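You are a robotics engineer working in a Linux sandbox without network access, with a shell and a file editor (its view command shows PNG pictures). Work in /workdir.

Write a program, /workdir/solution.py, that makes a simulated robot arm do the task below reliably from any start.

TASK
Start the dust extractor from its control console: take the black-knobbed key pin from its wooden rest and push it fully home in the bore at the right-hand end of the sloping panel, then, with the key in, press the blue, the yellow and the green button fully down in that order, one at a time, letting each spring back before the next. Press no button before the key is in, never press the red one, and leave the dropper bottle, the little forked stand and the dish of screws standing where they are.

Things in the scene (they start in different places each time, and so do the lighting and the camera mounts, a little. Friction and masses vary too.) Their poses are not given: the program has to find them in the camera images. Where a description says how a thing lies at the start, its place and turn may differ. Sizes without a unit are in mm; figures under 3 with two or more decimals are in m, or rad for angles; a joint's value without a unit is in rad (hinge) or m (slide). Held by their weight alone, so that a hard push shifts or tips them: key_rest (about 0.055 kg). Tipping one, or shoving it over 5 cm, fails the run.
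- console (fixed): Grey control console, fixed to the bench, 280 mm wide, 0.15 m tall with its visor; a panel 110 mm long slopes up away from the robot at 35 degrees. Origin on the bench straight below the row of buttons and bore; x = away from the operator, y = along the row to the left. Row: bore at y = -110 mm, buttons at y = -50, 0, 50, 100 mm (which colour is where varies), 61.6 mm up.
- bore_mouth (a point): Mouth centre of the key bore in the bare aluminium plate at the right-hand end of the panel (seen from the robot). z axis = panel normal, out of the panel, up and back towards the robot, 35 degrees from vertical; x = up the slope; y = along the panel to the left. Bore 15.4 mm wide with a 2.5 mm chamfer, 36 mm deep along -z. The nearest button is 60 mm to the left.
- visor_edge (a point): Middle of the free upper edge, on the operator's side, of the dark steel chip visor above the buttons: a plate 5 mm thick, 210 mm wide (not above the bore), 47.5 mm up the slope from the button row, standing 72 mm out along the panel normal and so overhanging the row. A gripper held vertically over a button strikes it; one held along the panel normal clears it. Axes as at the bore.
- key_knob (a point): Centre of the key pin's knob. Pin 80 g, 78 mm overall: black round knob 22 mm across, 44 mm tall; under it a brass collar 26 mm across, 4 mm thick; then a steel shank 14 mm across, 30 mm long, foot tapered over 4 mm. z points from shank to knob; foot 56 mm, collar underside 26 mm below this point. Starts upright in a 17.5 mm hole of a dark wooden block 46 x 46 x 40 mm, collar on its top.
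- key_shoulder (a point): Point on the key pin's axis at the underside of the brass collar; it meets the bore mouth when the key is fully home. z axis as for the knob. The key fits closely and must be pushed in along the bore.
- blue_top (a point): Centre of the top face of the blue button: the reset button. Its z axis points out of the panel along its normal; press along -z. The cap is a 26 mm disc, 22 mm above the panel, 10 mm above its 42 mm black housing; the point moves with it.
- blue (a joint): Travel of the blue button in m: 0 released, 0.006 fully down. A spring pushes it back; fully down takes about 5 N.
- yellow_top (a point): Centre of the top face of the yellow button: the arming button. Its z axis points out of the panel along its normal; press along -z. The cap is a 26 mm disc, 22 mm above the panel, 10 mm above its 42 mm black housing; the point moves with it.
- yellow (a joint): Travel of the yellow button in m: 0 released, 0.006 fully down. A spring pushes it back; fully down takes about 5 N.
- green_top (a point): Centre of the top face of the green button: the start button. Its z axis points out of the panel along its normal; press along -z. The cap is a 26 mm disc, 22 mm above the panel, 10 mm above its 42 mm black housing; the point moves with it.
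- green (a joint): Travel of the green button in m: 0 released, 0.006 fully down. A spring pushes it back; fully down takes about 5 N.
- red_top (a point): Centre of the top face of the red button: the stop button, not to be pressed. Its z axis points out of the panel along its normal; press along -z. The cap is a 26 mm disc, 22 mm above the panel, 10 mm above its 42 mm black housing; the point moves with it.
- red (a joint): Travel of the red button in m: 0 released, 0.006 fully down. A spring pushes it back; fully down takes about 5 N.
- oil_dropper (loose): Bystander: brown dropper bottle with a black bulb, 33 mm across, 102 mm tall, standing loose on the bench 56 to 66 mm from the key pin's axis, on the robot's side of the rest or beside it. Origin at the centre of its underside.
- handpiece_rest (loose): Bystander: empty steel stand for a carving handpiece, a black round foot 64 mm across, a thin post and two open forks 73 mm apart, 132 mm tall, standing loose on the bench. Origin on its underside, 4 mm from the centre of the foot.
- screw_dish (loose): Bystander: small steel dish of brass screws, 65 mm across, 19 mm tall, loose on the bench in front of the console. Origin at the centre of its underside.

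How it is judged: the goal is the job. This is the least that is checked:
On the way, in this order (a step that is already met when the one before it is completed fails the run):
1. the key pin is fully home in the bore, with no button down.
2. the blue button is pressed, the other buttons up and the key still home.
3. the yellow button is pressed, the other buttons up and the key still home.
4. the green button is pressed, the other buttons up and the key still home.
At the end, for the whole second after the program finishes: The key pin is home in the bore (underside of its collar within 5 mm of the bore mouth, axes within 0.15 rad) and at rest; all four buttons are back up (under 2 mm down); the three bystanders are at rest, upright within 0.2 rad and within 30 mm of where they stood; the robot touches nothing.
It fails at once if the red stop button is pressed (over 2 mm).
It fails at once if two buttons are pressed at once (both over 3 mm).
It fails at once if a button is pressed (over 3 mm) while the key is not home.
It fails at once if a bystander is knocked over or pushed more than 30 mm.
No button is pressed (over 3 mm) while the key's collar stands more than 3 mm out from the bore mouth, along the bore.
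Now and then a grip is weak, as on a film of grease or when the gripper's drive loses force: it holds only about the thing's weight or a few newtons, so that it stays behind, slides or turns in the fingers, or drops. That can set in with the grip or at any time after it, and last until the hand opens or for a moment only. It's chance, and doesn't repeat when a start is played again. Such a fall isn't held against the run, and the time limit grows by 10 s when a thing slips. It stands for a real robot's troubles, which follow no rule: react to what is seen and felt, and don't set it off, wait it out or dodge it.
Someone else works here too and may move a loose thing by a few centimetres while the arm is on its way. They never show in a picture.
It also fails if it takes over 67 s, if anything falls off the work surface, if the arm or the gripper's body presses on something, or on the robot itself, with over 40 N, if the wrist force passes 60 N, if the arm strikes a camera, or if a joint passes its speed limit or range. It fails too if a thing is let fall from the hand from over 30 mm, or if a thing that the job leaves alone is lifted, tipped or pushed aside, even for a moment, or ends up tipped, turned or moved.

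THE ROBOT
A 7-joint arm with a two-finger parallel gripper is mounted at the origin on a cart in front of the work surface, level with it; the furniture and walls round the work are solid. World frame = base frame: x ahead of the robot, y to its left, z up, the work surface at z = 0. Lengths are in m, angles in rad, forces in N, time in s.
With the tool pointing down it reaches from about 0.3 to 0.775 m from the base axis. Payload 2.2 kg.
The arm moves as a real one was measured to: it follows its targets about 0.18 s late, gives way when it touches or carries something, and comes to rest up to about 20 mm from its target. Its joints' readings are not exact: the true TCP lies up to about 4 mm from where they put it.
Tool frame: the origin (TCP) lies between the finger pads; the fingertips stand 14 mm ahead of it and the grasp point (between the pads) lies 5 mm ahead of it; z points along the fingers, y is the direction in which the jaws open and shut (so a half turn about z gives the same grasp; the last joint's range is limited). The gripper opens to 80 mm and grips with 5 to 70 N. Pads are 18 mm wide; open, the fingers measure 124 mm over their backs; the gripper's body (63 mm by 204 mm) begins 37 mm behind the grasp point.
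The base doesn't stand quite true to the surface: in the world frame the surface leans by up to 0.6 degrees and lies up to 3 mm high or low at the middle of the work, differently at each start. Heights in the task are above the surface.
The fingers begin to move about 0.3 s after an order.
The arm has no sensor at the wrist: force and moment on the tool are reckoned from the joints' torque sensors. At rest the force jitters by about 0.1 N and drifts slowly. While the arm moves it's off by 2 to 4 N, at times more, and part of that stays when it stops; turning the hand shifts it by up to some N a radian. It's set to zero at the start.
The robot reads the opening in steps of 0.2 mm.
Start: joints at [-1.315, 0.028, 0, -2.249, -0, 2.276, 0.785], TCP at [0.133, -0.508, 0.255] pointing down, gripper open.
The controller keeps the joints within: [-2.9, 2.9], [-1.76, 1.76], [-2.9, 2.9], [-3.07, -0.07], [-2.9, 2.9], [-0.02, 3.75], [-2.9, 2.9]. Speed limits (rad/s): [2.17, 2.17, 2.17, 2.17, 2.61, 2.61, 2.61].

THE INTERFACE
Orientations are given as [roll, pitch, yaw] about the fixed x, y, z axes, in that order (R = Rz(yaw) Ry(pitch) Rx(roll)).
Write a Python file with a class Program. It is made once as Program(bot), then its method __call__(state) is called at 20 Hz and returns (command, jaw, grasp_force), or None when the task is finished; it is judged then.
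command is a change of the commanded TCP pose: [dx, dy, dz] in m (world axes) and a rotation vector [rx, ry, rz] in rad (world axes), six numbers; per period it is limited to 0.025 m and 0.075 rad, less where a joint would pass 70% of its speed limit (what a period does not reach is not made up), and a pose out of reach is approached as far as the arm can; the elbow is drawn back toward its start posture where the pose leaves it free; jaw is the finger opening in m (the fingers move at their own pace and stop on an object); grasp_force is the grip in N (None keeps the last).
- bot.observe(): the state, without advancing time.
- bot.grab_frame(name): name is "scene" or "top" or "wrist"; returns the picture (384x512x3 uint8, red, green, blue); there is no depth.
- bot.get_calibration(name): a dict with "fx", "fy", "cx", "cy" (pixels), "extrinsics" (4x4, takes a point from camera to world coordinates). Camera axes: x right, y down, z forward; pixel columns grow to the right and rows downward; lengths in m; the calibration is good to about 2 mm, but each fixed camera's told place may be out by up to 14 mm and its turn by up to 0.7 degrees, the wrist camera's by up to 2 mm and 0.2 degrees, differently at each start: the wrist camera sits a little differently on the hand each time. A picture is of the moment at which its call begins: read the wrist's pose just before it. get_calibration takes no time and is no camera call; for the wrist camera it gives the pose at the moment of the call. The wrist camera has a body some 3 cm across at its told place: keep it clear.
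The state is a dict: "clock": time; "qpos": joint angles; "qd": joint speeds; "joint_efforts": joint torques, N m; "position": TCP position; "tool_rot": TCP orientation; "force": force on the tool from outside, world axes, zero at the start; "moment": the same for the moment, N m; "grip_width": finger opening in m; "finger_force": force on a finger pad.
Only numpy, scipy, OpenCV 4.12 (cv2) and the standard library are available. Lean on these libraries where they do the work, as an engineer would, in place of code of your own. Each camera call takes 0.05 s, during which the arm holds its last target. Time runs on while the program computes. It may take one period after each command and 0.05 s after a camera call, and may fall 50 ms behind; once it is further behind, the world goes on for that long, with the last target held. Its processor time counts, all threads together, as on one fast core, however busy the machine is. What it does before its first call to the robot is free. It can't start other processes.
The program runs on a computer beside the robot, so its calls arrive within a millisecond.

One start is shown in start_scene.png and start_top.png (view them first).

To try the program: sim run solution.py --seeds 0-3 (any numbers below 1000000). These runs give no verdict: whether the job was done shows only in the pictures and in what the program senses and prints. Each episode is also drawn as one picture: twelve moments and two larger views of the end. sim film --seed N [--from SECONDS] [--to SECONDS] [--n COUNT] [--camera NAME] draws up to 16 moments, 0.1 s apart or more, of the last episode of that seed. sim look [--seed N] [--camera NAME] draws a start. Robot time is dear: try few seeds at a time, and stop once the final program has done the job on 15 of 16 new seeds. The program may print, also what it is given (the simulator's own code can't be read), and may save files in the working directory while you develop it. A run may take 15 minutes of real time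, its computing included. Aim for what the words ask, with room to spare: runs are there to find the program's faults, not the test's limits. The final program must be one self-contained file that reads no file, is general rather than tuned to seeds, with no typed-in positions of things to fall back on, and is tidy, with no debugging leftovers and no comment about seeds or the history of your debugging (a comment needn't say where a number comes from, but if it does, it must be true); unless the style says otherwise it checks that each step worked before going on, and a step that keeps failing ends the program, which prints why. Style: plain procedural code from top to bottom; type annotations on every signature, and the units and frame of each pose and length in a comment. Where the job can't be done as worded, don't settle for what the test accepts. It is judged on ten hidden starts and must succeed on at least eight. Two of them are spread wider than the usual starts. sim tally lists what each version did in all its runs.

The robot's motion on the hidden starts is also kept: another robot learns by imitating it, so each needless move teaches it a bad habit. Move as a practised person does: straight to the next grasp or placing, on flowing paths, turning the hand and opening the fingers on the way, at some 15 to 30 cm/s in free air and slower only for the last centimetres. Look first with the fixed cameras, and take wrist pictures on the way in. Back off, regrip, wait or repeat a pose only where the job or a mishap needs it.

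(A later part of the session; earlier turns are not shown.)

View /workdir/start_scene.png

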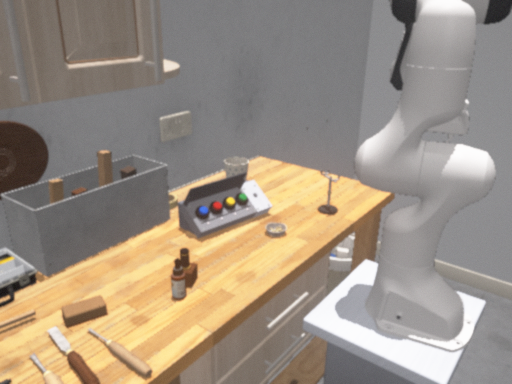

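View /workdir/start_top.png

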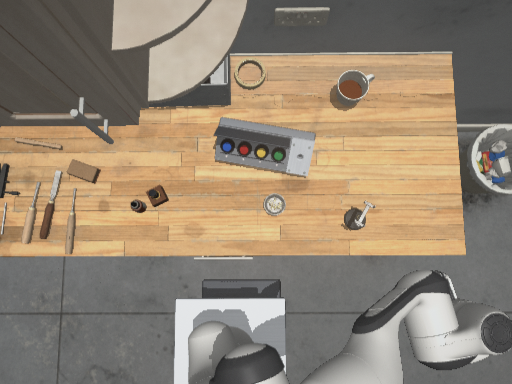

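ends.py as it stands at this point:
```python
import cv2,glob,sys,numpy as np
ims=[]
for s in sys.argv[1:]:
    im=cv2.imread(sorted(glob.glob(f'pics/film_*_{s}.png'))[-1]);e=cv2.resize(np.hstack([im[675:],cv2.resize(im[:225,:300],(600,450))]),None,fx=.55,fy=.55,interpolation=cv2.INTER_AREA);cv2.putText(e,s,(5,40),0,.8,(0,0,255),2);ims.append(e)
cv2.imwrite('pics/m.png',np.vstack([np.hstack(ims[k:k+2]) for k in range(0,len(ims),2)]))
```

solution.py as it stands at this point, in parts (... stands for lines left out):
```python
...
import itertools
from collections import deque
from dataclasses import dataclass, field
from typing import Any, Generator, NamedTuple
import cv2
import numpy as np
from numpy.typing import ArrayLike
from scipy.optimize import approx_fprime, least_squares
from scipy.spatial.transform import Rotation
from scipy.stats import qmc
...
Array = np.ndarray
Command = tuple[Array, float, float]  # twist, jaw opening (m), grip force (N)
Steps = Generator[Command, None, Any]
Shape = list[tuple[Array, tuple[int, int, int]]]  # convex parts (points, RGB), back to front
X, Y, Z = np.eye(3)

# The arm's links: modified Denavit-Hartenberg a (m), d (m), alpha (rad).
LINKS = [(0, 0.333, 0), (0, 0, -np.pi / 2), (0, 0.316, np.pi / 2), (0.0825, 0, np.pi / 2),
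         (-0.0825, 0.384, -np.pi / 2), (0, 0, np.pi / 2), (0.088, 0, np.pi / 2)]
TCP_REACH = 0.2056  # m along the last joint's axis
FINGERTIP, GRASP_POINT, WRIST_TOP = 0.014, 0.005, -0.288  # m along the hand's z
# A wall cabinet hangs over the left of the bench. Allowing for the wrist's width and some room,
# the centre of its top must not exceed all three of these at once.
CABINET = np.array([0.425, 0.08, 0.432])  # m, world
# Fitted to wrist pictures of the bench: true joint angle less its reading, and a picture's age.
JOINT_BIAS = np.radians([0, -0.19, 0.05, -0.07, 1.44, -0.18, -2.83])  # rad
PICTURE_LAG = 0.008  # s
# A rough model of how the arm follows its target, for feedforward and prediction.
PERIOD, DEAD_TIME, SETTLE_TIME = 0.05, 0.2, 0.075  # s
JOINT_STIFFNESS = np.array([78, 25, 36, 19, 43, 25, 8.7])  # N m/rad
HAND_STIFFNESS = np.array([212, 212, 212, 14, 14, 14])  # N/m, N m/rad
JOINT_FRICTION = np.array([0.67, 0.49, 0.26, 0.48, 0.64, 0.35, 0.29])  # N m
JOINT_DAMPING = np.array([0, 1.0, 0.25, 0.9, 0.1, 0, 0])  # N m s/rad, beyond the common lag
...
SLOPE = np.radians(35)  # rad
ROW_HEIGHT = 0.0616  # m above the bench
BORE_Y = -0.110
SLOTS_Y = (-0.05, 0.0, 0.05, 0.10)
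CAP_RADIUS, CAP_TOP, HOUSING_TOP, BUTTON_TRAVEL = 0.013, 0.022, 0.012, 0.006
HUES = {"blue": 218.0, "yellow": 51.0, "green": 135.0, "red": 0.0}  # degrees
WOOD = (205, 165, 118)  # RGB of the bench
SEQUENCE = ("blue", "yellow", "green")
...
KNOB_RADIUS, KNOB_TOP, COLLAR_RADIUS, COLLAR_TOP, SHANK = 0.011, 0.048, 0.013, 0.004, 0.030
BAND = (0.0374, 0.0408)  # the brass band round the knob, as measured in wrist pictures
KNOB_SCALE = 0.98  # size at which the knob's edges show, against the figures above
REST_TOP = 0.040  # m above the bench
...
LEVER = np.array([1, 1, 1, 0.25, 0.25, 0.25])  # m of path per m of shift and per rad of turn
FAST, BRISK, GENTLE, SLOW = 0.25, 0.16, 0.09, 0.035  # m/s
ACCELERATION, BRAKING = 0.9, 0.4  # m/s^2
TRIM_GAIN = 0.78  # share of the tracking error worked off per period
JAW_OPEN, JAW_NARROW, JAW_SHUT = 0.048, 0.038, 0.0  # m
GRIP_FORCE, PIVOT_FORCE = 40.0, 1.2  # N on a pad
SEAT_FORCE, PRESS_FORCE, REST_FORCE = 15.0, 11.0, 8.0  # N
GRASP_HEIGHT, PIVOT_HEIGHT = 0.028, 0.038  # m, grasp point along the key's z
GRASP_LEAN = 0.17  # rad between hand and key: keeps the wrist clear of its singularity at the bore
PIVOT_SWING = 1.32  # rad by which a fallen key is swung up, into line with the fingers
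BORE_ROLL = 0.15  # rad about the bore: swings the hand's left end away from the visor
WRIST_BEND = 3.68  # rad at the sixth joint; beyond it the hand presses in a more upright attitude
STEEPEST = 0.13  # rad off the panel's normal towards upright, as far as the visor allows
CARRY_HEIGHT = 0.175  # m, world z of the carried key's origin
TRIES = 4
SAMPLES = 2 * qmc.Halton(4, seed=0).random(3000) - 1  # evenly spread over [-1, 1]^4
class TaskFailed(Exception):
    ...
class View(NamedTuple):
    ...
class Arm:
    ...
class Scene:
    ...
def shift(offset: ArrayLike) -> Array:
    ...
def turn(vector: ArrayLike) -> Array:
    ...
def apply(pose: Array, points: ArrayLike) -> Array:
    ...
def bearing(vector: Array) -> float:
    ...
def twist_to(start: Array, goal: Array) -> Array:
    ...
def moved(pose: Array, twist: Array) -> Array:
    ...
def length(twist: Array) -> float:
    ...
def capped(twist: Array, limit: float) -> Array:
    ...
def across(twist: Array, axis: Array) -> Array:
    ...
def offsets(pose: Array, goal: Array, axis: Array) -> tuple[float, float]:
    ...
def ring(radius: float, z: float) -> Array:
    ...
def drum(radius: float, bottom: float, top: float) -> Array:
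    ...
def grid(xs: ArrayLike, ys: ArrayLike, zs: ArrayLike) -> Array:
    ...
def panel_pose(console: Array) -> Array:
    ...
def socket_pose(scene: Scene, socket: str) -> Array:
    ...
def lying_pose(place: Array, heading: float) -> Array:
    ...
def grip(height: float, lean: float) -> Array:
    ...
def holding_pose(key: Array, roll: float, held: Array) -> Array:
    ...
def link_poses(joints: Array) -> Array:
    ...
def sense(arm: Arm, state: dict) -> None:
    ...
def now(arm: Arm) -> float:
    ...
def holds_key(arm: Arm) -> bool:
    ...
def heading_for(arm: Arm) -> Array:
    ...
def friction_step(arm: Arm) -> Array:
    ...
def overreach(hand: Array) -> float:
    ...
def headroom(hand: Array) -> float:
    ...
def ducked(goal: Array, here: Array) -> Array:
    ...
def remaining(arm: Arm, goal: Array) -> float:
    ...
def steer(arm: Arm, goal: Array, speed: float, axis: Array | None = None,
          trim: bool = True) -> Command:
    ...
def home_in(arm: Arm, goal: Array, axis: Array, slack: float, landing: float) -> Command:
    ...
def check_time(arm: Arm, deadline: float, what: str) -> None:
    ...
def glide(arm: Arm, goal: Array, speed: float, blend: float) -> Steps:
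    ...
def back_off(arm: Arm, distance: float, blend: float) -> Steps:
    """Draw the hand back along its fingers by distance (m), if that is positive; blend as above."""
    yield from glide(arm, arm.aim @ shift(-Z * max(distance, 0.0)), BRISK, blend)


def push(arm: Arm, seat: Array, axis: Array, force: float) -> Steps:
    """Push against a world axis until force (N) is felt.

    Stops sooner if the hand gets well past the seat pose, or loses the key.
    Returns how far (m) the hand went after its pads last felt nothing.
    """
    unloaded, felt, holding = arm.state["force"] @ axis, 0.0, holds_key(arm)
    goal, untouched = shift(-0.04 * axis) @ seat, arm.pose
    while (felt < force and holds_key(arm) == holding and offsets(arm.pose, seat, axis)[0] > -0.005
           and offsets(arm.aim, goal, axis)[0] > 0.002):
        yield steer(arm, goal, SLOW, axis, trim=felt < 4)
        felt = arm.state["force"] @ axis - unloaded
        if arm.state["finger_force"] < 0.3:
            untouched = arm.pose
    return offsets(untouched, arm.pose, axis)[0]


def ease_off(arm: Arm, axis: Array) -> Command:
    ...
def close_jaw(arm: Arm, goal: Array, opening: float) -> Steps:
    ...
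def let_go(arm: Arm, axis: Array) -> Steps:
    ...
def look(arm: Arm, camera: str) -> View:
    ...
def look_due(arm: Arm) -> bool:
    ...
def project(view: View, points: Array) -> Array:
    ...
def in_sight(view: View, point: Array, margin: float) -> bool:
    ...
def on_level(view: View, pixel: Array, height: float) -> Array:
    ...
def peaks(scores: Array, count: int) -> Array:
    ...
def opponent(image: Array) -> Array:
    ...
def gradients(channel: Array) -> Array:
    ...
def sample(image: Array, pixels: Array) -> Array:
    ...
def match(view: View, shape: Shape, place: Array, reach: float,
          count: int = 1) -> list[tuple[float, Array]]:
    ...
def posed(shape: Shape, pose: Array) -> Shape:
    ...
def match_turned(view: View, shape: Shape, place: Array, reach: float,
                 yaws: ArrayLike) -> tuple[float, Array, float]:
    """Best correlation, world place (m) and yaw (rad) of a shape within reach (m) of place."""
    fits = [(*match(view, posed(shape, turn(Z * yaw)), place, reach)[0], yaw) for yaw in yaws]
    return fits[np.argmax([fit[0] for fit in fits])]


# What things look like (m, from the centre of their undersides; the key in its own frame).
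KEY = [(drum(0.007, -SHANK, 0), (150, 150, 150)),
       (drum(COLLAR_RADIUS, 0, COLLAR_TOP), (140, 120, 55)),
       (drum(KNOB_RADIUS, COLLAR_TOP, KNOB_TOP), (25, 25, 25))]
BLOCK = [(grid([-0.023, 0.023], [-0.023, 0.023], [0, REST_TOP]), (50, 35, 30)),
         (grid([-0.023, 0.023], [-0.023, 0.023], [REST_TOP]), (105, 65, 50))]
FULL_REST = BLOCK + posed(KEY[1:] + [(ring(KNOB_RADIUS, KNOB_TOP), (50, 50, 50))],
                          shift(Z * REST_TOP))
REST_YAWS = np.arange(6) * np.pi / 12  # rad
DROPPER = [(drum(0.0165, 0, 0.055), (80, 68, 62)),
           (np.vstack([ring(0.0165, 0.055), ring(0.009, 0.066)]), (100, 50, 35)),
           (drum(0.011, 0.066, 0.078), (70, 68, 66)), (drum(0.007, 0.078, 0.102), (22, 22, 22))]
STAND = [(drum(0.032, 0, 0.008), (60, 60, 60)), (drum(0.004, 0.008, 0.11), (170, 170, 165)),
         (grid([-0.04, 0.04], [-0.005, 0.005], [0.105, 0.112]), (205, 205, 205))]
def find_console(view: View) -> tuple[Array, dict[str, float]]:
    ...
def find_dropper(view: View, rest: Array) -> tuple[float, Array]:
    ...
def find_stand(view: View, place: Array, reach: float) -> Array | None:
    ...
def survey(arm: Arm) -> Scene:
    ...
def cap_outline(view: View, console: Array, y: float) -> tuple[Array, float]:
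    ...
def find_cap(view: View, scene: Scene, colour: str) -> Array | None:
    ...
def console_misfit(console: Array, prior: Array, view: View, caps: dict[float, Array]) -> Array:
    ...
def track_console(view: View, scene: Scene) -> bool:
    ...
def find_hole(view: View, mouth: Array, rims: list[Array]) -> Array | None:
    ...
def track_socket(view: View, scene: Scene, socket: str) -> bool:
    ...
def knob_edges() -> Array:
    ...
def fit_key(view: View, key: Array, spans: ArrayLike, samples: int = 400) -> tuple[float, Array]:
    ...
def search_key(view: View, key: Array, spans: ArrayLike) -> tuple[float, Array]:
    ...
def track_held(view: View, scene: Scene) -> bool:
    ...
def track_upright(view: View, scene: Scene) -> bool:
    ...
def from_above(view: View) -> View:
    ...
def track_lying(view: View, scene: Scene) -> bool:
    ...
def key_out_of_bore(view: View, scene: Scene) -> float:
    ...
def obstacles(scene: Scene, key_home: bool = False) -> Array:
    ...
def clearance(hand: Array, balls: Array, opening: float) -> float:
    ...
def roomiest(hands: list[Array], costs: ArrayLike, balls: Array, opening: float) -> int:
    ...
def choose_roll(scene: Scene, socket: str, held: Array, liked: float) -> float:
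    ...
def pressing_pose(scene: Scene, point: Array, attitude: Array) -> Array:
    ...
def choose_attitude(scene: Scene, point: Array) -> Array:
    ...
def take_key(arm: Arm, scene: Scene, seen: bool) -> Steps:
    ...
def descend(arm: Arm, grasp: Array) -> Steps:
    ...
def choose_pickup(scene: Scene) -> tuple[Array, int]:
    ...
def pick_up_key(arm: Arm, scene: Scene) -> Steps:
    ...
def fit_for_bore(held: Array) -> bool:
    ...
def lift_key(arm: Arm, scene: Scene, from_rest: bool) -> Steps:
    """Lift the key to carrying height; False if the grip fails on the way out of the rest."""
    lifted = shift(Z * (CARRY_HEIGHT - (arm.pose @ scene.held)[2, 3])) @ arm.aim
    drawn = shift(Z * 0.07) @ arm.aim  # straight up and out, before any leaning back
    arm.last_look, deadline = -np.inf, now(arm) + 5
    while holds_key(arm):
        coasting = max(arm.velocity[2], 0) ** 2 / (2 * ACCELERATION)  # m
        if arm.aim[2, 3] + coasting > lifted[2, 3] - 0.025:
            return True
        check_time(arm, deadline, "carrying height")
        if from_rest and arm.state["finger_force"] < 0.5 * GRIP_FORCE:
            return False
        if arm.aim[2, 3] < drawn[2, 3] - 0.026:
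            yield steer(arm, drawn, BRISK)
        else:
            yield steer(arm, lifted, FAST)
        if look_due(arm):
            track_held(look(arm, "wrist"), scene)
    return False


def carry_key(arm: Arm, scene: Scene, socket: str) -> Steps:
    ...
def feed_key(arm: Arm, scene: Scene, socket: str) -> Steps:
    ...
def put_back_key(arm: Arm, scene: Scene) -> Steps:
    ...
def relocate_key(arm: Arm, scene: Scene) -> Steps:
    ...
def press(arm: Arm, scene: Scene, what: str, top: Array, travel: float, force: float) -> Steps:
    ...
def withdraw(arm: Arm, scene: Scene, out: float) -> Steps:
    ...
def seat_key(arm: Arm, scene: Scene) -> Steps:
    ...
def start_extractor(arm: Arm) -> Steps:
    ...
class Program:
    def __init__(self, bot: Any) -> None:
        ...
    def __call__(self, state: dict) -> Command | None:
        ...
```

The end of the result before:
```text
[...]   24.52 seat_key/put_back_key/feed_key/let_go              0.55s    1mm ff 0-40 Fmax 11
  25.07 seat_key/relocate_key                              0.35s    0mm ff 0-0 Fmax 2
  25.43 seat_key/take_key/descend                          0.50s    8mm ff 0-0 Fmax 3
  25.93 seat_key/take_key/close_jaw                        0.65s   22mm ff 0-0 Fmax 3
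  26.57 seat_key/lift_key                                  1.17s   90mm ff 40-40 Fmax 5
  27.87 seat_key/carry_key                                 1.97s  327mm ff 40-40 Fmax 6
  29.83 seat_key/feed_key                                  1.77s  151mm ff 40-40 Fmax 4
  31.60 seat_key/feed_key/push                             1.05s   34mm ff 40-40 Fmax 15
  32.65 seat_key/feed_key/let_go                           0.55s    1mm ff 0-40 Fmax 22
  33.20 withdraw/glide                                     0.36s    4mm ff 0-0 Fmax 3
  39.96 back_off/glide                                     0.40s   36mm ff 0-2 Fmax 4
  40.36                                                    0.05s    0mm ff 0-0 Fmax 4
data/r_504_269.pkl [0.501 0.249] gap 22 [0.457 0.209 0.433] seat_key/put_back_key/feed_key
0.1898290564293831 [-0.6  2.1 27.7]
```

```bash
cd /workdir && python - <<'E'
s=open('solution.py').read()
def rep(a,b):
    global s
    assert s.count(a)==1,a
    s=s.replace(a,b)
rep('''# A wall cabinet hangs over the left of the bench. Allowing for the wrist's width and some room,
# the centre of its top must not exceed all three of these at once.
''','''# A wall cabinet hangs over the left of the bench. To keep clear of it, the centre of the wrist's
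# top must not exceed all three of these coordinates at once.
''')
rep('''BLOCK = [(grid([-0.023, 0.023], [-0.023, 0.023], [0, REST_TOP]), (50, 35, 30)),''','''BLOCK = [(grid([-0.023, 0.023], [-0.023, 0.023], [0, REST_TOP]), (50, 35, 30)),''')
rep('''    """Push against a world axis until force (N) is felt.
''','''    """Push against a world axis, towards a seat hand pose, until force (N) is felt.
''')
rep("gets well past the seat pose, or","gets well past the seat, or")
rep('''"""Lift the key to carrying height; False if the grip fails on the way out of the rest."""''','''"""Lift the key to carrying height; False if it is lost, or the grip weakens over the rest."""''')
open('solution.py','w').write(s)
import ast,re
t=ast.parse(s)
for f in ast.walk(t):
    if isinstance(f,ast.FunctionDef):
        if f.returns is None or any(a.annotation is None and a.arg!='self' for a in f.args.args):print('unannotated',f.name)
        if len(re.findall(r'\b%s\b'%f.name,s))<2:print('unused',f.name)
for n in set(re.findall(r'\b[A-Z][A-Z_]{2,}\b',s)):
    if len(re.findall(r'\b%s\b'%n,s))<2:print('once',n,end='; ')
E
echo; awk 'length>100' solution.py; grep -n -i "seed\|debug\|open(" solution.py; sed -n '/^def take_key/,$p' solution.py
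```

```text
unused __init__
unused __call__
once INTER_AREA; once TM_CCOEFF_NORMED; once WARP_INVERSE_MAP; 
85:SAMPLES = 2 * qmc.Halton(4, seed=0).random(3000) - 1  # evenly spread over [-1, 1]^4
def take_key(arm: Arm, scene: Scene, seen: bool) -> Steps:
    """Swing over to the rest, watching it on the way in, and close on the knob.

    seen: whether the wrist camera has found the key already.
    """
    arm.jaw, scene.held = JAW_OPEN, grip(GRASP_HEIGHT, GRASP_LEAN)
    liked = bearing(arm.aim[:3, 0]) if seen else scene.console[3]  # rad about the world's z
    roll = choose_roll(scene, "rest", scene.held, liked)
    swing = bearing(scene.rest) - bearing(arm.aim[:3, 3])
    if abs(swing) > 1.2:  # go round the arm's own base, and down to pass under the cabinet
        via = moved(arm.aim, 0.75 * twist_to(arm.aim, holding_pose(scene.key, roll, scene.held)))
        via[:3, 3] = apply(turn(Z * (bearing(scene.rest) - 0.27 * swing)), [0.41, 0, 0.128])
        yield from glide(arm, via, FAST, 0.075)
    deadline = now(arm) + 8
    while True:
        grasp = holding_pose(scene.key, roll, scene.held)
        offset = heading_for(arm)[:3, 3] - grasp[:3, 3]
        aside = np.hypot(*offset[:2])
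        if seen and offset[2] < 0.036 and aside < 0.007:
            break
        check_time(arm, deadline, "the key" if seen else "a view of the key in its rest")
        above = 0.04 if seen or aside > 0.03 else 0.11  # m; a wider view if the key is not there
        yield home_in(arm, shift(Z * above) @ grasp, Z, 0.006, GENTLE)
        if look_due(arm) and aside < 0.18:
            seen = track_upright(look(arm, "wrist"), scene) or seen
            roll = choose_roll(scene, "rest", scene.held, roll)
    if (yield from descend(arm, grasp)):
        yield from close_jaw(arm, grasp, JAW_SHUT)


def descend(arm: Arm, grasp: Array) -> Steps:
    """Lower the open fingers round the knob to a hand pose; False if they land on something."""
    unloaded = arm.state["force"][2]
    while length(twist_to(arm.aim, grasp)) > 0.002:
        if arm.state["force"][2] - unloaded > 9:
            yield ease_off(arm, Z)
            return False
        yield steer(arm, grasp, GENTLE, Z)
    return True


def choose_pickup(scene: Scene) -> tuple[Array, int]:
    """Hand pose (key frame) that has room to take the fallen key, and the way (1, -1) it faces."""
    sides = (1, -1)
    hands = [holding_pose(np.eye(4), side * np.pi / 2, grip(PIVOT_HEIGHT, side * PIVOT_SWING))
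             for side in sides]
    radial = turn(-Z * bearing(scene.key[:3, 3])) @ scene.key
    turns = np.abs([bearing((radial @ hand)[:3, 0]) for hand in hands])  # rad
    block = np.c_[scene.rest + grid([-0.012, 0.012], [-0.012, 0.012], [0.025]), np.full(4, 0.018)]
    balls = np.r_[obstacles(scene), block]
    best = roomiest([scene.key @ hand for hand in hands], np.where(turns > 1.95, 1e3, turns),
                    balls, JAW_NARROW)
    if clearance(scene.key @ hands[best], balls, JAW_NARROW) < -0.008:  # the outlines are generous
        raise TaskFailed("the fallen key lies too close to other things to be picked up")
    return hands[best], sides[best]


def pick_up_key(arm: Arm, scene: Scene) -> Steps:
    """Take a fallen key loosely by its knob, swing it upright about its foot and grip it."""
    hand, side = choose_pickup(scene)  # key frame
    arm.jaw, deadline = JAW_NARROW, now(arm) + 10
    while True:
        grasp = scene.key @ hand
        out, aside = offsets(heading_for(arm), ducked(grasp, arm.aim), Z)
        if out < 0.03 and aside < 0.005:
            break
        check_time(arm, deadline, "the fallen key")
        above = 0.14 if aside > 0.02 and out > 0.14 else 0.035  # m
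        yield home_in(arm, shift(Z * above) @ grasp, Z, 0.004, GENTLE)
        if look_due(arm) and aside < 0.05:
            contrast, key = search_key(look(arm, "wrist"), scene.key, [0.015, 0.002, 0.01, 0.25])
            if contrast > 0.42:
                scene.key = lying_pose(key[:3, 3] * [1, 1, 0], bearing(key[:3, 2]))
    if not (yield from descend(arm, grasp)):
        return
    yield from close_jaw(arm, grasp, 2 * KNOB_RADIUS - 1e-4)
    if not holds_key(arm):
        return
    knobwards, radius = scene.key[:3, 2], PIVOT_HEIGHT + SHANK  # m from the foot to the grasp
    tilt = 0.0 if side > 0 else 0.5  # rad, so that the key ends up leaning the usual way
    for rise in np.pad(np.linspace(0, PIVOT_SWING, 40), 8, mode="edge"):
        arm.jaw += 6e-6 * np.clip(arm.state["finger_force"] - PIVOT_FORCE, -1, 1)
        up = (radius - COLLAR_RADIUS + 0.001) * np.sin(rise)
        swung = shift(knobwards * radius * (np.cos(rise) - 1) + Z * up) @ grasp
        yield steer(arm, swung @ turn(-Y * tilt * rise / PIVOT_SWING), GENTLE)
    yield from close_jaw(arm, arm.aim, JAW_SHUT)
    scene.held = grip(PIVOT_HEIGHT, GRASP_LEAN)
    if holds_key(arm) and not track_held(look(arm, "wrist"), scene):
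        raise TaskFailed("the fallen key did not swing upright in the fingers")


def fit_for_bore(held: Array) -> bool:
    """Whether the key sits in the hand (held: hand frame) so that it can be put into the bore."""
    offset, _, height = apply(np.linalg.inv(held), Z * GRASP_POINT)
    lean = np.arctan2(-held[0, 2], -held[2, 2])
    return bool(-0.12 < lean < 0.42 and 0.018 < height < 0.047 and abs(offset) < 0.009)


def lift_key(arm: Arm, scene: Scene, from_rest: bool) -> Steps:
    """Lift the key to carrying height; False if it is lost, or the grip weakens over the rest."""
    lifted = shift(Z * (CARRY_HEIGHT - (arm.pose @ scene.held)[2, 3])) @ arm.aim
    drawn = shift(Z * 0.07) @ arm.aim  # straight up and out, before any leaning back
    arm.last_look, deadline = -np.inf, now(arm) + 5
    while holds_key(arm):
        coasting = max(arm.velocity[2], 0) ** 2 / (2 * ACCELERATION)  # m
        if arm.aim[2, 3] + coasting > lifted[2, 3] - 0.025:
            return True
        check_time(arm, deadline, "carrying height")
        if from_rest and arm.state["finger_force"] < 0.5 * GRIP_FORCE:
            return False
        if arm.aim[2, 3] < drawn[2, 3] - 0.026:
            yield steer(arm, drawn, BRISK)
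        else:
            yield steer(arm, lifted, FAST)
        if look_due(arm):
            track_held(look(arm, "wrist"), scene)
    return False


def carry_key(arm: Arm, scene: Scene, socket: str) -> Steps:
    """Carry the key to above the "bore" or the "rest"; False if it slips out of use on the way."""
    mouth = socket_pose(scene, socket)
    if socket == "bore":  # tilt part way, in the arm's own plane, so that the wrist need not flip
        above = apply(mouth, Z * 0.1) + Z * 0.021
        key = shift(above) @ turn(Z * bearing(above)) @ turn(-Y * 0.55)
        roll = 0.0
    else:
        key = shift(scene.rest + Z * CARRY_HEIGHT)
        roll = choose_roll(scene, socket, scene.held, bearing(arm.aim[:3, 0]))
    deadline = now(arm) + 8
    while remaining(arm, via := holding_pose(key, roll, scene.held)) > 0.05:
        check_time(arm, deadline, f"above the {socket}")
        if not holds_key(arm) or (socket == "bore" and not fit_for_bore(scene.held)):
            return False
        yield steer(arm, via, FAST)
        if look_due(arm):
            view = look(arm, "wrist")
            track_held(view, scene)
            track_console(view, scene)
    return True


def feed_key(arm: Arm, scene: Scene, socket: str) -> Steps:
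    """Push the held key into the "bore" or the "rest" and let go; False if it slips out of use."""
    roll = BORE_ROLL if socket == "bore" else bearing(arm.aim[:3, 0])
    for nudge in 0.002 * np.array([0 * X, 0 * X, -X, -Y, X, Y]):  # m, socket's frame
        deadline = now(arm) + 8
        while True:
            if not holds_key(arm) or (socket == "bore" and not fit_for_bore(scene.held)):
                return False
            home = socket_pose(scene, socket) @ shift(nudge)
            axis = home[:3, 2]
            seat = holding_pose(home, roll, scene.held)
            entry = shift(axis * SHANK) @ seat
            out, aside = offsets(arm.pose, entry, axis)
            if (out < 0.005 and aside < 0.0025) or (out < -0.003 and aside < 0.01):
                break
            check_time(arm, deadline, f"the mouth of the {socket}")
            yield home_in(arm, entry, axis, 0.0015, SLOW)
            if look_due(arm) and out > 0.012:
                view = look(arm, "wrist")
                track_held(view, scene)
                if out > 0.02:
                    track_socket(view, scene, socket)
                    roll = choose_roll(scene, socket, scene.held, roll)
        yield from push(arm, seat, axis, SEAT_FORCE if socket == "bore" else REST_FORCE)
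        if not holds_key(arm):
            return False
        seen = track_held(look(arm, "wrist"), scene)
        if not seen and offsets(arm.pose, seat, axis)[0] < -0.005:  # and nothing stopped the hand
            raise TaskFailed("the key has turned out of sight in the fingers")
        if offsets(arm.pose @ scene.held, home, axis)[0] < SHANK - 0.01:
            yield from let_go(arm, axis)
            return True
        print(f"The key caught on the mouth of the {socket}; trying again.")
        yield ease_off(arm, axis)
        yield from glide(arm, shift(axis * 0.035) @ arm.aim, GENTLE, 0.003)
    raise TaskFailed(f"the key will not go into the {socket}")


def put_back_key(arm: Arm, scene: Scene) -> Steps:
    """Return a badly held key to its rest, to be gripped afresh."""
    foot = apply(arm.pose @ scene.held, -Z * SHANK)
    if np.hypot(*(foot - scene.rest)[:2]) > 0.015:
        yield from back_off(arm, 0.14 - foot[2], 0.02)
        yield from carry_key(arm, scene, "rest")
    yield from feed_key(arm, scene, "rest")


def relocate_key(arm: Arm, scene: Scene) -> Steps:
    """Find the key after it has left the hand; returns "rest", "bore" or "bench"."""
    arm.jaw, halt, deadline = JAW_OPEN, moved(arm.aim, 0.1 * arm.velocity), now(arm) + 2
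    while arm.state["grip_width"] < JAW_NARROW and now(arm) < deadline:
        yield steer(arm, halt, GENTLE)
    view = look(arm, "wrist")
    if key_out_of_bore(view, scene) < SHANK:
        return "bore"
    if track_upright(view, scene):
        return "rest"
    yield from back_off(arm, 0.18 - arm.aim[2, 3], 0.03)
    here = bearing(arm.aim[:3, 3])
    for direction in (here, here - 0.6, here + 0.6):
        lookout = turn(Z * direction) @ shift([0.43, 0, 0.24]) @ turn(-Y * 0.2) @ turn(X * np.pi)
        yield from glide(arm, lookout, FAST, 0.001)
        for _ in range(2):  # a second look, in case it is still rolling
            settled = now(arm) + 0.4
            while now(arm) < settled:
                yield steer(arm, lookout, SLOW)
            view = look(arm, "wrist")
            if track_upright(view, scene):
                return "rest"
            if track_lying(view, scene):
                return "bench"
    raise TaskFailed("the key has fallen where it cannot be found")


# ---------------------------------------------------------------- pressing

def press(arm: Arm, scene: Scene, what: str, top: Array, travel: float, force: float) -> Steps:
    """Press what stands at top (m, panel frame) down by travel (m) to its stop, and lift off."""
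    attitude = choose_attitude(scene, top - Z * travel)
    for _ in range(TRIES):
        deadline = now(arm) + 6
        while True:
            bend = arm.state["qpos"][5] + 0.25 * arm.state["qd"][5]  # rad, a moment from now
            attitude[1] = min(attitude[1] + 0.25 * max(0.0, bend - WRIST_BEND), STEEPEST)
            normal = panel_pose(scene.console)[:3, 2]
            touch = pressing_pose(scene, top, attitude)
            out, aside = offsets(arm.pose, touch, normal)
            if out < 0.005 and aside < 0.008:
                break
            check_time(arm, deadline, what)
            shut = arm.state["grip_width"] < 0.01
            yield home_in(arm, shift(normal * (0 if shut else 0.02)) @ touch, normal, 0.004, SLOW)
            if look_due(arm) and out > 0.04:
                track_console(look(arm, "wrist"), scene)
        seat = shift(-normal * travel) @ touch
        stroke = yield from push(arm, seat, normal, force)
        short, aside = offsets(arm.pose, seat, normal)
        yield ease_off(arm, normal)
        while offsets(heading_for(arm), touch, normal)[0] < 0.01:
            check_time(arm, deadline + 4, f"clear of {what}")
            yield steer(arm, shift(normal * 0.025) @ touch, BRISK)
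        if (stroke > 0.9 * travel or short < 0.003) and aside < 0.01:
            return
        print(f"{what.capitalize()} stopped {1000 * short:.0f} mm short; pressing again.")
        force += 4
    raise TaskFailed(f"{what} does not go fully down")


def withdraw(arm: Arm, scene: Scene, out: float) -> Steps:
    """Draw the open fingers off the key, out (m) from home in the bore, and shut them."""
    mouth = socket_pose(scene, "bore")
    normal = mouth[:3, 2]
    height = out + KNOB_TOP + FINGERTIP + 0.032  # m, of the TCP above the panel
    clear = shift(normal * (height - offsets(arm.aim, mouth, normal)[0])) @ arm.aim
    yield from glide(arm, clear, BRISK, 0.034)
    arm.jaw = JAW_SHUT
    yield from glide(arm, clear, BRISK, 0.018)


# ---------------------------------------------------------------- the job

def seat_key(arm: Arm, scene: Scene) -> Steps:
    """Get the key from its rest into the bore, fetching it again if the grip on it fails.

    Returns how far (m) its collar then stands out from the bore's mouth.
    """
    where = "rest"
    for attempt in range(TRIES + 1):
        if where == "rest":
            yield from take_key(arm, scene, seen=attempt > 0)
        else:
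            yield from pick_up_key(arm, scene)
        if holds_key(arm) and scene.stand is not None:
            stand = find_stand(look(arm, "top"), scene.stand[:3, 3], 0.06)
            scene.stand = scene.stand if stand is None else stand
        if (holds_key(arm) and (yield from lift_key(arm, scene, where == "rest"))
                and (yield from carry_key(arm, scene, "bore"))
                and (yield from feed_key(arm, scene, "bore"))):
            if (out := key_out_of_bore(look(arm, "wrist"), scene)) < SHANK:
                return out
        if holds_key(arm):
            print("The grip on the key is failing; putting it back to grip it again.")
            yield from put_back_key(arm, scene)
        where = yield from relocate_key(arm, scene)
        print(f"The key is out of the hand; found it at the {where}.")
        if where == "bore":
            return min(key_out_of_bore(look(arm, "wrist"), scene), SHANK)
    raise TaskFailed("the key keeps slipping from the fingers")


def start_extractor(arm: Arm) -> Steps:
    scene = survey(arm)
    out = yield from seat_key(arm, scene)
    yield from withdraw(arm, scene, out)
    if out > 0.004:
        print("The key is not fully home; pushing it in.")
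        knob = scene.bore + [-0.004, 0, KNOB_TOP + out]  # m, panel frame; a loose key sags
        yield from press(arm, scene, "the key", knob, out, SEAT_FORCE)
        yield from withdraw(arm, scene, 0.0)
    for colour in SEQUENCE:
        cap = np.array([0, scene.slots[colour], CAP_TOP])  # m, panel frame
        yield from press(arm, scene, f"the {colour} button", cap, BUTTON_TRAVEL, PRESS_FORCE)
    yield from back_off(arm, 0.04, 0.001)
    print("The key is home and the blue, yellow and green buttons have been pressed.")


class Program:
    def __init__(self, bot: Any) -> None:
        state = bot.observe()
        pose = link_poses(state["qpos"] + JOINT_BIAS)[-1]
        self.arm = Arm(bot, state, pose, pose.copy())
        self.steps = start_extractor(self.arm)

    def __call__(self, state: dict) -> Command | None:
        sense(self.arm, state)
        try:
            return next(self.steps, None)
        except TaskFailed as failure:
            print(f"Stopped: {failure}.")
            return None
```

```bash
cd /workdir && python - <<'E'
s=open('solution.py').read()
def rep(a,b):
    global s
    assert s.count(a)==1,a
    s=s.replace(a,b)
rep('''        via[:3, 3] = apply(turn(Z * (bearing(scene.rest) - 0.27 * swing)), [0.41, 0, 0.128])
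''','''        direction = bearing(scene.rest) - 0.27 * swing  # rad about the world's z
        via[:3, 3] = apply(turn(Z * direction), [0.41, 0, 0.128])  # m out from the base, and up
''')
rep("apply(mouth, Z * 0.1) + Z * 0.021\n","apply(mouth, Z * 0.1) + Z * 0.021  # m, world\n")
rep("for direction in (here, here - 0.6, here + 0.6):\n","for direction in (here, here - 0.6, here + 0.6):  # rad; hand poses that overlook the bench\n")
rep("    foot = apply(arm.pose @ scene.held, -Z * SHANK)\n","    foot = apply(arm.pose @ scene.held, -Z * SHANK)  # m, world\n")
rep("def start_extractor(arm: Arm) -> Steps:\n",'def start_extractor(arm: Arm) -> Steps:\n    """The whole job; out is how far (m) the key\'s collar stands out from the bore\'s mouth."""\n')
open('solution.py','w').write(s)
E
awk 'length>100' solution.py; cp solution.py keep/v5.py; sim run solution.py --seeds 200-203; sim run solution.py --seeds 204-207
```

```text
seed 200: ran (18.22 s, 1.23 s of it while the program computed)
  peaks (forces smoothed over 0.04 s; joint_speed as a share of its limit): {'wrist_N': 19.86, 'joint_speed': 0.48}
  printed:
    The key is home and the blue, yellow and green buttons have been pressed.
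seed 201: ran (17.72 s, 0.92 s of it while the program computed)
  peaks (forces smoothed over 0.04 s; joint_speed as a share of its limit): {'wrist_N': 24.19, 'joint_speed': 0.54}
  printed:
    The key is home and the blue, yellow and green buttons have been pressed.
seed 202: ran (21.57 s, 1.22 s of it while the program computed)
  peaks (forces smoothed over 0.04 s; joint_speed as a share of its limit): {'wrist_N': 23.78, 'joint_speed': 0.64}
  printed:
    The key is home and the blue, yellow and green buttons have been pressed.
seed 203: ran (17.63 s, 0.88 s of it while the program computed)
  peaks (forces smoothed over 0.04 s; joint_speed as a share of its limit): {'wrist_N': 18.98, 'joint_speed': 0.48}
  printed:
    The key is home and the blue, yellow and green buttons have been pressed.
seed 200 drawn, picture: /workdir/pics/film_91_200.png
seed 201 drawn, picture: /workdir/pics/film_91_201.png
seed 202 drawn, picture: /workdir/pics/film_91_202.png
seed 203 drawn, picture: /workdir/pics/film_91_203.png
4 run
seed 204: ran (17.67 s, 0.62 s of it while the program computed)
  peaks (forces smoothed over 0.04 s; joint_speed as a share of its limit): {'wrist_N': 18.75, 'joint_speed': 0.43}
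  printed:
    The key is home and the blue, yellow and green buttons have been pressed.
seed 205: ran (20.54 s, 0.84 s of it while the program computed)
  peaks (forces smoothed over 0.04 s; joint_speed as a share of its limit): {'wrist_N': 23.34, 'joint_speed': 0.63}
  printed:
    The key is home and the blue, yellow and green buttons have been pressed.
seed 206: ran (17.82 s, 0.57 s of it while the program computed)
  peaks (forces smoothed over 0.04 s; joint_speed as a share of its limit): {'wrist_N': 17.76, 'joint_speed': 0.29}
  printed:
    The key is home and the blue, yellow and green buttons have been pressed.
seed 207: ran (20.98 s, 1.03 s of it while the program computed)
  peaks (forces smoothed over 0.04 s; joint_speed as a share of its limit): {'wrist_N': 18.84, 'joint_speed': 0.66}
  printed:
    The key is home and the blue, yellow and green buttons have been pressed.
seed 204 drawn, picture: /workdir/pics/film_95_204.png
seed 205 drawn, picture: /workdir/pics/film_95_205.png
seed 206 drawn, picture: /workdir/pics/film_95_206.png
seed 207 drawn, picture: /workdir/pics/film_95_207.png
4 run
```

```bash
cd /workdir && sim run solution.py --seeds 208-211; sim run solution.py --seeds 212-215; sim tally | tail -3; cat > ends.py <<'E'
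import cv2,glob,sys,numpy as np
ims=[]
for s in sys.argv[1:]:
    im=cv2.imread(sorted(glob.glob(f'pics/film_*_{s}.png'))[-1]);e=cv2.resize(np.hstack([im[675:],cv2.resize(im[450:675,900:],(600,450))]),None,fx=.55,fy=.55,interpolation=cv2.INTER_AREA);cv2.putText(e,s,(5,40),0,.8,(0,0,255),2);ims.append(e)
cv2.imwrite('pics/m.png',np.vstack([np.hstack(ims[k:k+2]) for k in range(0,len(ims),2)]))
E
python ends.py $(seq 200 215)
```

View /workdir/pics/m.png

```text
seed 208: ran (18.73 s, 1.18 s of it while the program computed)
  peaks (forces smoothed over 0.04 s; joint_speed as a share of its limit): {'wrist_N': 19.08, 'joint_speed': 0.59}
  printed:
    The key is home and the blue, yellow and green buttons have been pressed.
seed 209: ran (23.26 s, 2.11 s of it while the program computed)
  peaks (forces smoothed over 0.04 s; joint_speed as a share of its limit): {'wrist_N': 11.2, 'joint_speed': 0.4}
  printed:
    The grip on the key is failing; putting it back to grip it again.
    The key is out of the hand; found it at the rest.
    The grip on the key is failing; putting it back to grip it again.
    The key caught on the mouth of the rest; trying again.
    The key caught on the mouth of the rest; trying again.
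    The key caught on the mouth of the rest; trying again.
    The key caught on the mouth of the rest; trying again.
    The key caught on the mouth of the rest; trying again.
    The key caught on the mouth of the rest; trying again.
    Stopped: the key will not go into the rest.
seed 210: ran (18.28 s, 0.98 s of it while the program computed)
  peaks (forces smoothed over 0.04 s; joint_speed as a share of its limit): {'wrist_N': 23.7, 'joint_speed': 0.62}
  printed:
    The key is home and the blue, yellow and green buttons have been pressed.
seed 211: ran (21.28 s, 1.03 s of it while the program computed)
  peaks (forces smoothed over 0.04 s; joint_speed as a share of its limit): {'wrist_N': 22.6, 'joint_speed': 0.59}
  printed:
    The key is home and the blue, yellow and green buttons have been pressed.
seed 208 drawn, picture: /workdir/pics/film_99_208.png
seed 209 drawn, picture: /workdir/pics/film_99_209.png
seed 210 drawn, picture: /workdir/pics/film_99_210.png
seed 211 drawn, picture: /workdir/pics/film_99_211.png
4 run
seed 212: ran (18.77 s, 0.97 s of it while the program computed)
  peaks (forces smoothed over 0.04 s; joint_speed as a share of its limit): {'wrist_N': 23.68, 'joint_speed': 0.62}
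  printed:
    The key is home and the blue, yellow and green buttons have been pressed.
seed 213: ran (17.92 s, 0.67 s of it while the program computed)
  peaks (forces smoothed over 0.04 s; joint_speed as a share of its limit): {'wrist_N': 21.25, 'joint_speed': 0.53}
  printed:
    The key is home and the blue, yellow and green buttons have been pressed.
seed 214: ran (22.15 s, 1.4 s of it while the program computed)
  peaks (forces smoothed over 0.04 s; joint_speed as a share of its limit): {'wrist_N': 24.74, 'joint_speed': 0.63}
  printed:
    The key is home and the blue, yellow and green buttons have been pressed.
seed 215: ran (21.27 s, 1.32 s of it while the program computed)
  peaks (forces smoothed over 0.04 s; joint_speed as a share of its limit): {'wrist_N': 23.17, 'joint_speed': 0.62}
  printed:
    The key is home and the blue, yellow and green buttons have been pressed.
seed 212 drawn, picture: /workdir/pics/film_103_212.png
seed 213 drawn, picture: /workdir/pics/film_103_213.png
seed 214 drawn, picture: /workdir/pics/film_103_214.png
seed 215 drawn, picture: /workdir/pics/film_103_215.png
4 run
version 10, solution.py: 16 runs, on seeds 100-115; peak wrist force 25 N, highest fall 0 mm, largest shift of a thing to be left alone 3 mm
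version 11, fault.py: 7 runs, on seeds 17,23,32,112; peak wrist force 20 N, highest fall 103 mm, largest shift of a thing to be left alone 20 mm
version 12, solution.py as it stands: 16 runs, on seeds 200-215; peak wrist force 25 N, highest fall 0 mm, largest shift of a thing to be left alone 3 mm
```

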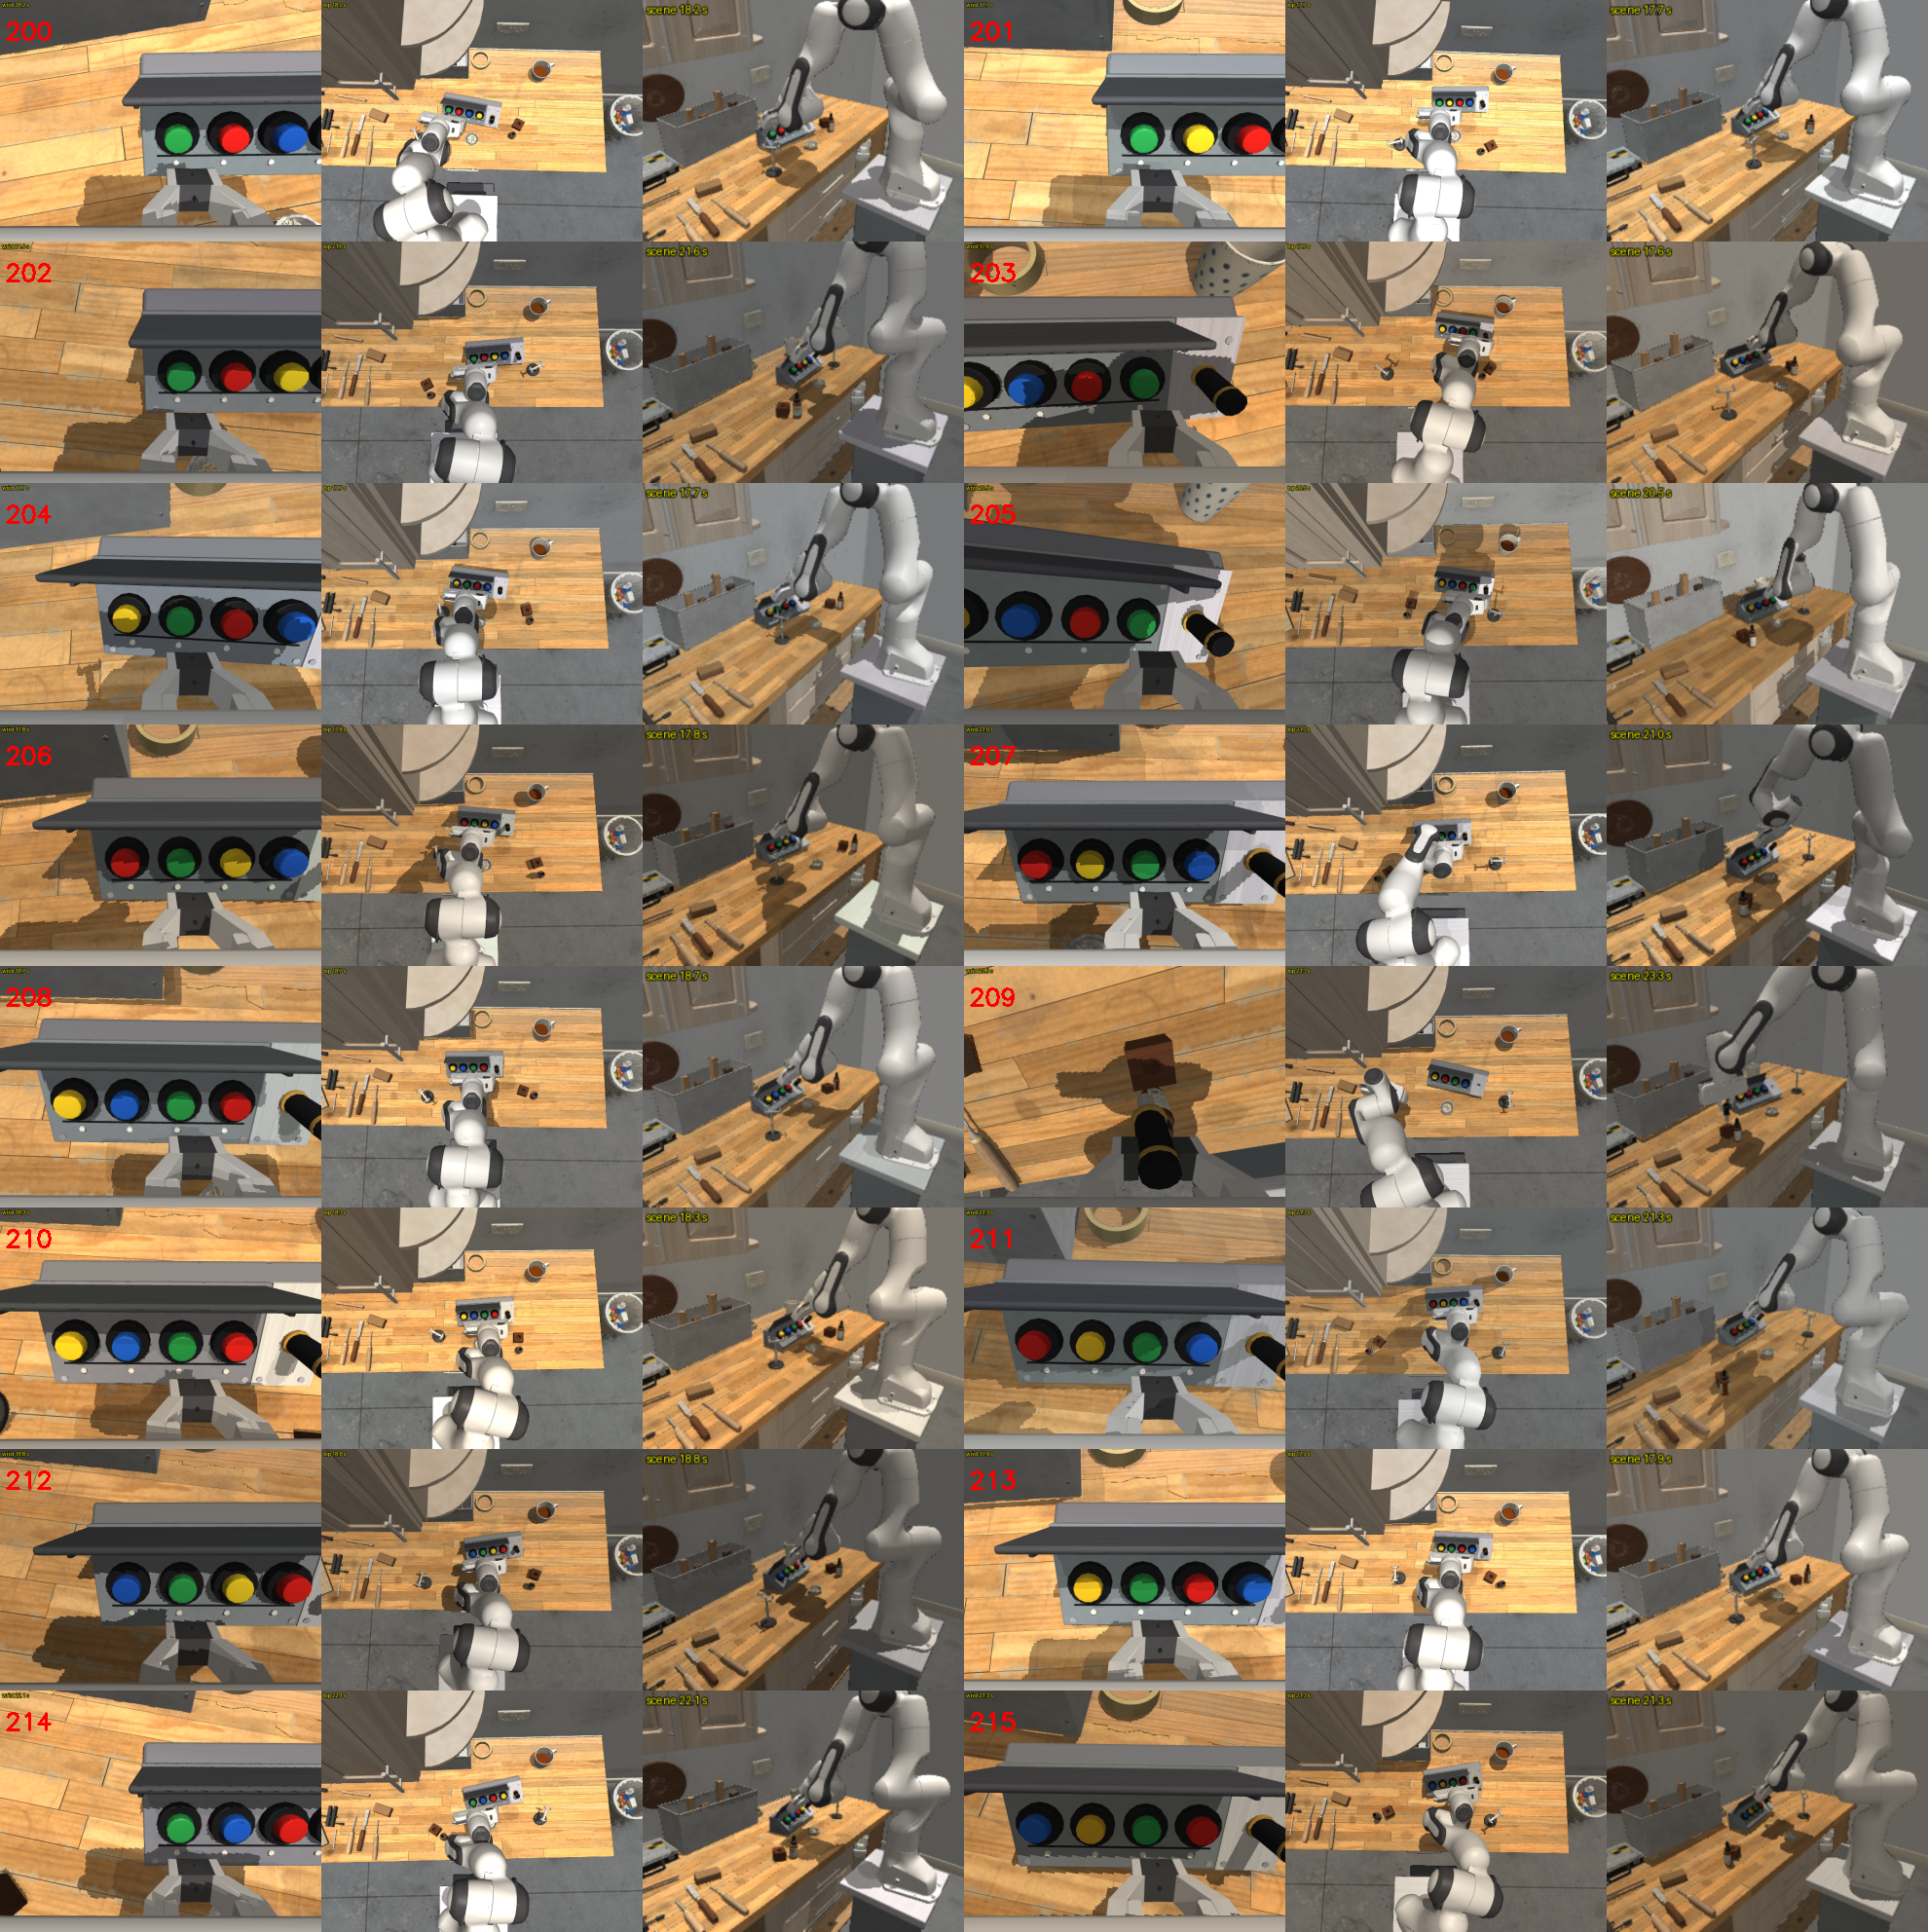

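```bash
cd /workdir && cmp solution.py keep/v5.py && echo "solution.py unchanged since the last 16 runs"; sim film --seed 209 --from 5 --to 17 --n 16 --camera wrist; sim tally; cp "$(ls -t pics/*.png | head -1)" /tmp/f209.png
```

View /tmp/f209.png

```text
solution.py unchanged since the last 16 runs
picture: /workdir/pics/part_0_209.png
version 1, grab.py: 16 runs, on seeds 0-15; peak wrist force 0 N, highest fall 0 mm, largest shift of a thing to be left alone 0 mm
version 2, explore.py: 2 runs, on seeds 2,11; peak wrist force 2 N, highest fall 0 mm, largest shift of a thing to be left alone 0 mm
version 3, dev.py: 2 runs, on seeds 2,11; peak wrist force 21 N, highest fall 50 mm, largest shift of a thing to be left alone 7 mm
version 4, dev.py: 4 runs, on seeds 2,5,8,11; peak wrist force 24 N, highest fall 0 mm, largest shift of a thing to be left alone 2 mm
version 5, probe.py: 2 runs, on seeds 8,11; peak wrist force 41 N, highest fall 0 mm, largest shift of a thing to be left alone 2 mm
version 6, probe.py: 2 runs, on seeds 2,5; peak wrist force 16 N, highest fall 0 mm, largest shift of a thing to be left alone 1 mm
version 7, dev.py: 28 runs, on seeds 5,16-34,112,115; peak wrist force 26 N, highest fall 0 mm, largest shift of a thing to be left alone 4 mm
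version 8, probe.py: 2 runs, on seeds 18,25; peak wrist force 2 N, highest fall 1 mm, largest shift of a thing to be left alone 2 mm
version 9, fault.py: 6 runs, on seeds 17,21,32-33,112,115; peak wrist force 24 N, highest fall 98 mm, largest shift of a thing to be left alone 4 mm
version 10, solution.py: 16 runs, on seeds 100-115; peak wrist force 25 N, highest fall 0 mm, largest shift of a thing to be left alone 3 mm
version 11, fault.py: 7 runs, on seeds 17,23,32,112; peak wrist force 20 N, highest fall 103 mm, largest shift of a thing to be left alone 20 mm
version 12, solution.py as it stands: 16 runs, on seeds 200-215; peak wrist force 25 N, highest fall 0 mm, largest shift of a thing to be left alone 3 mm
```

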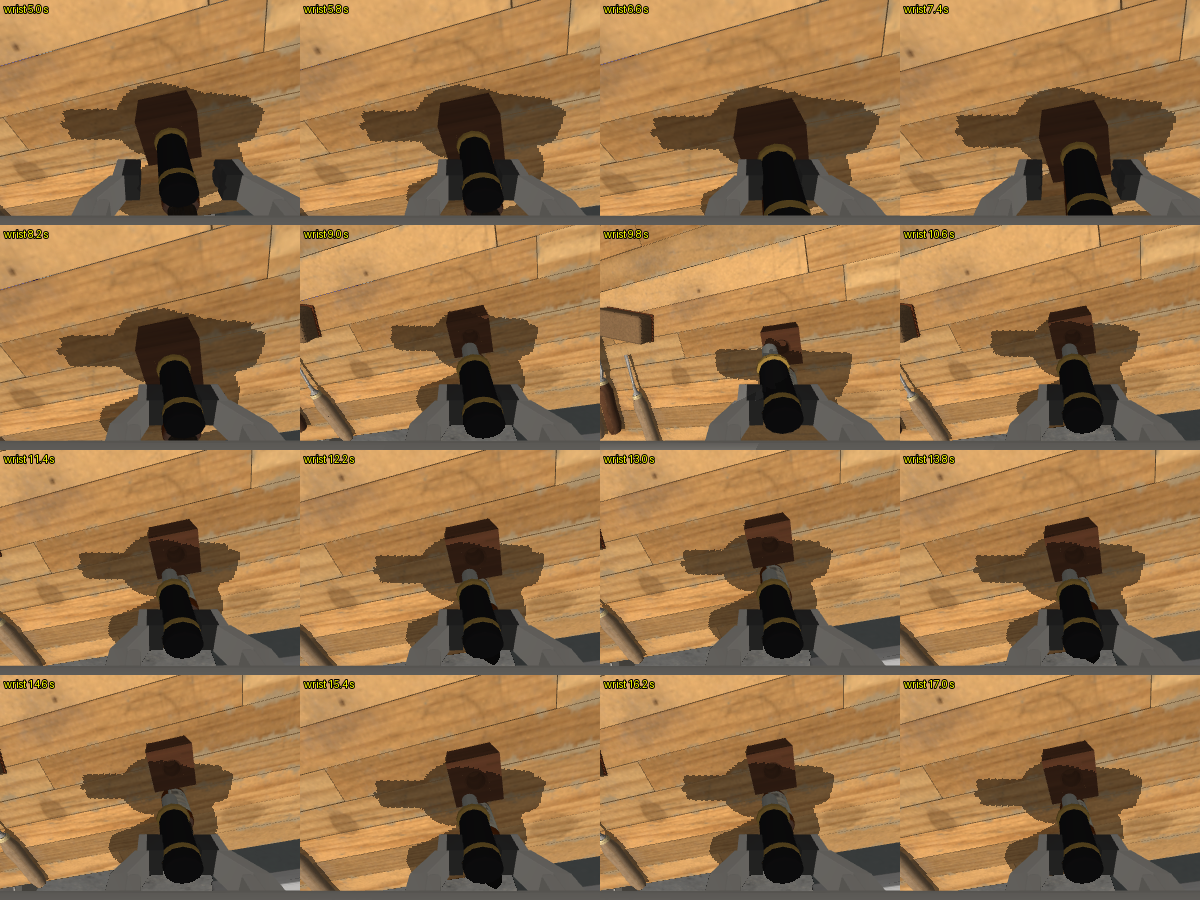

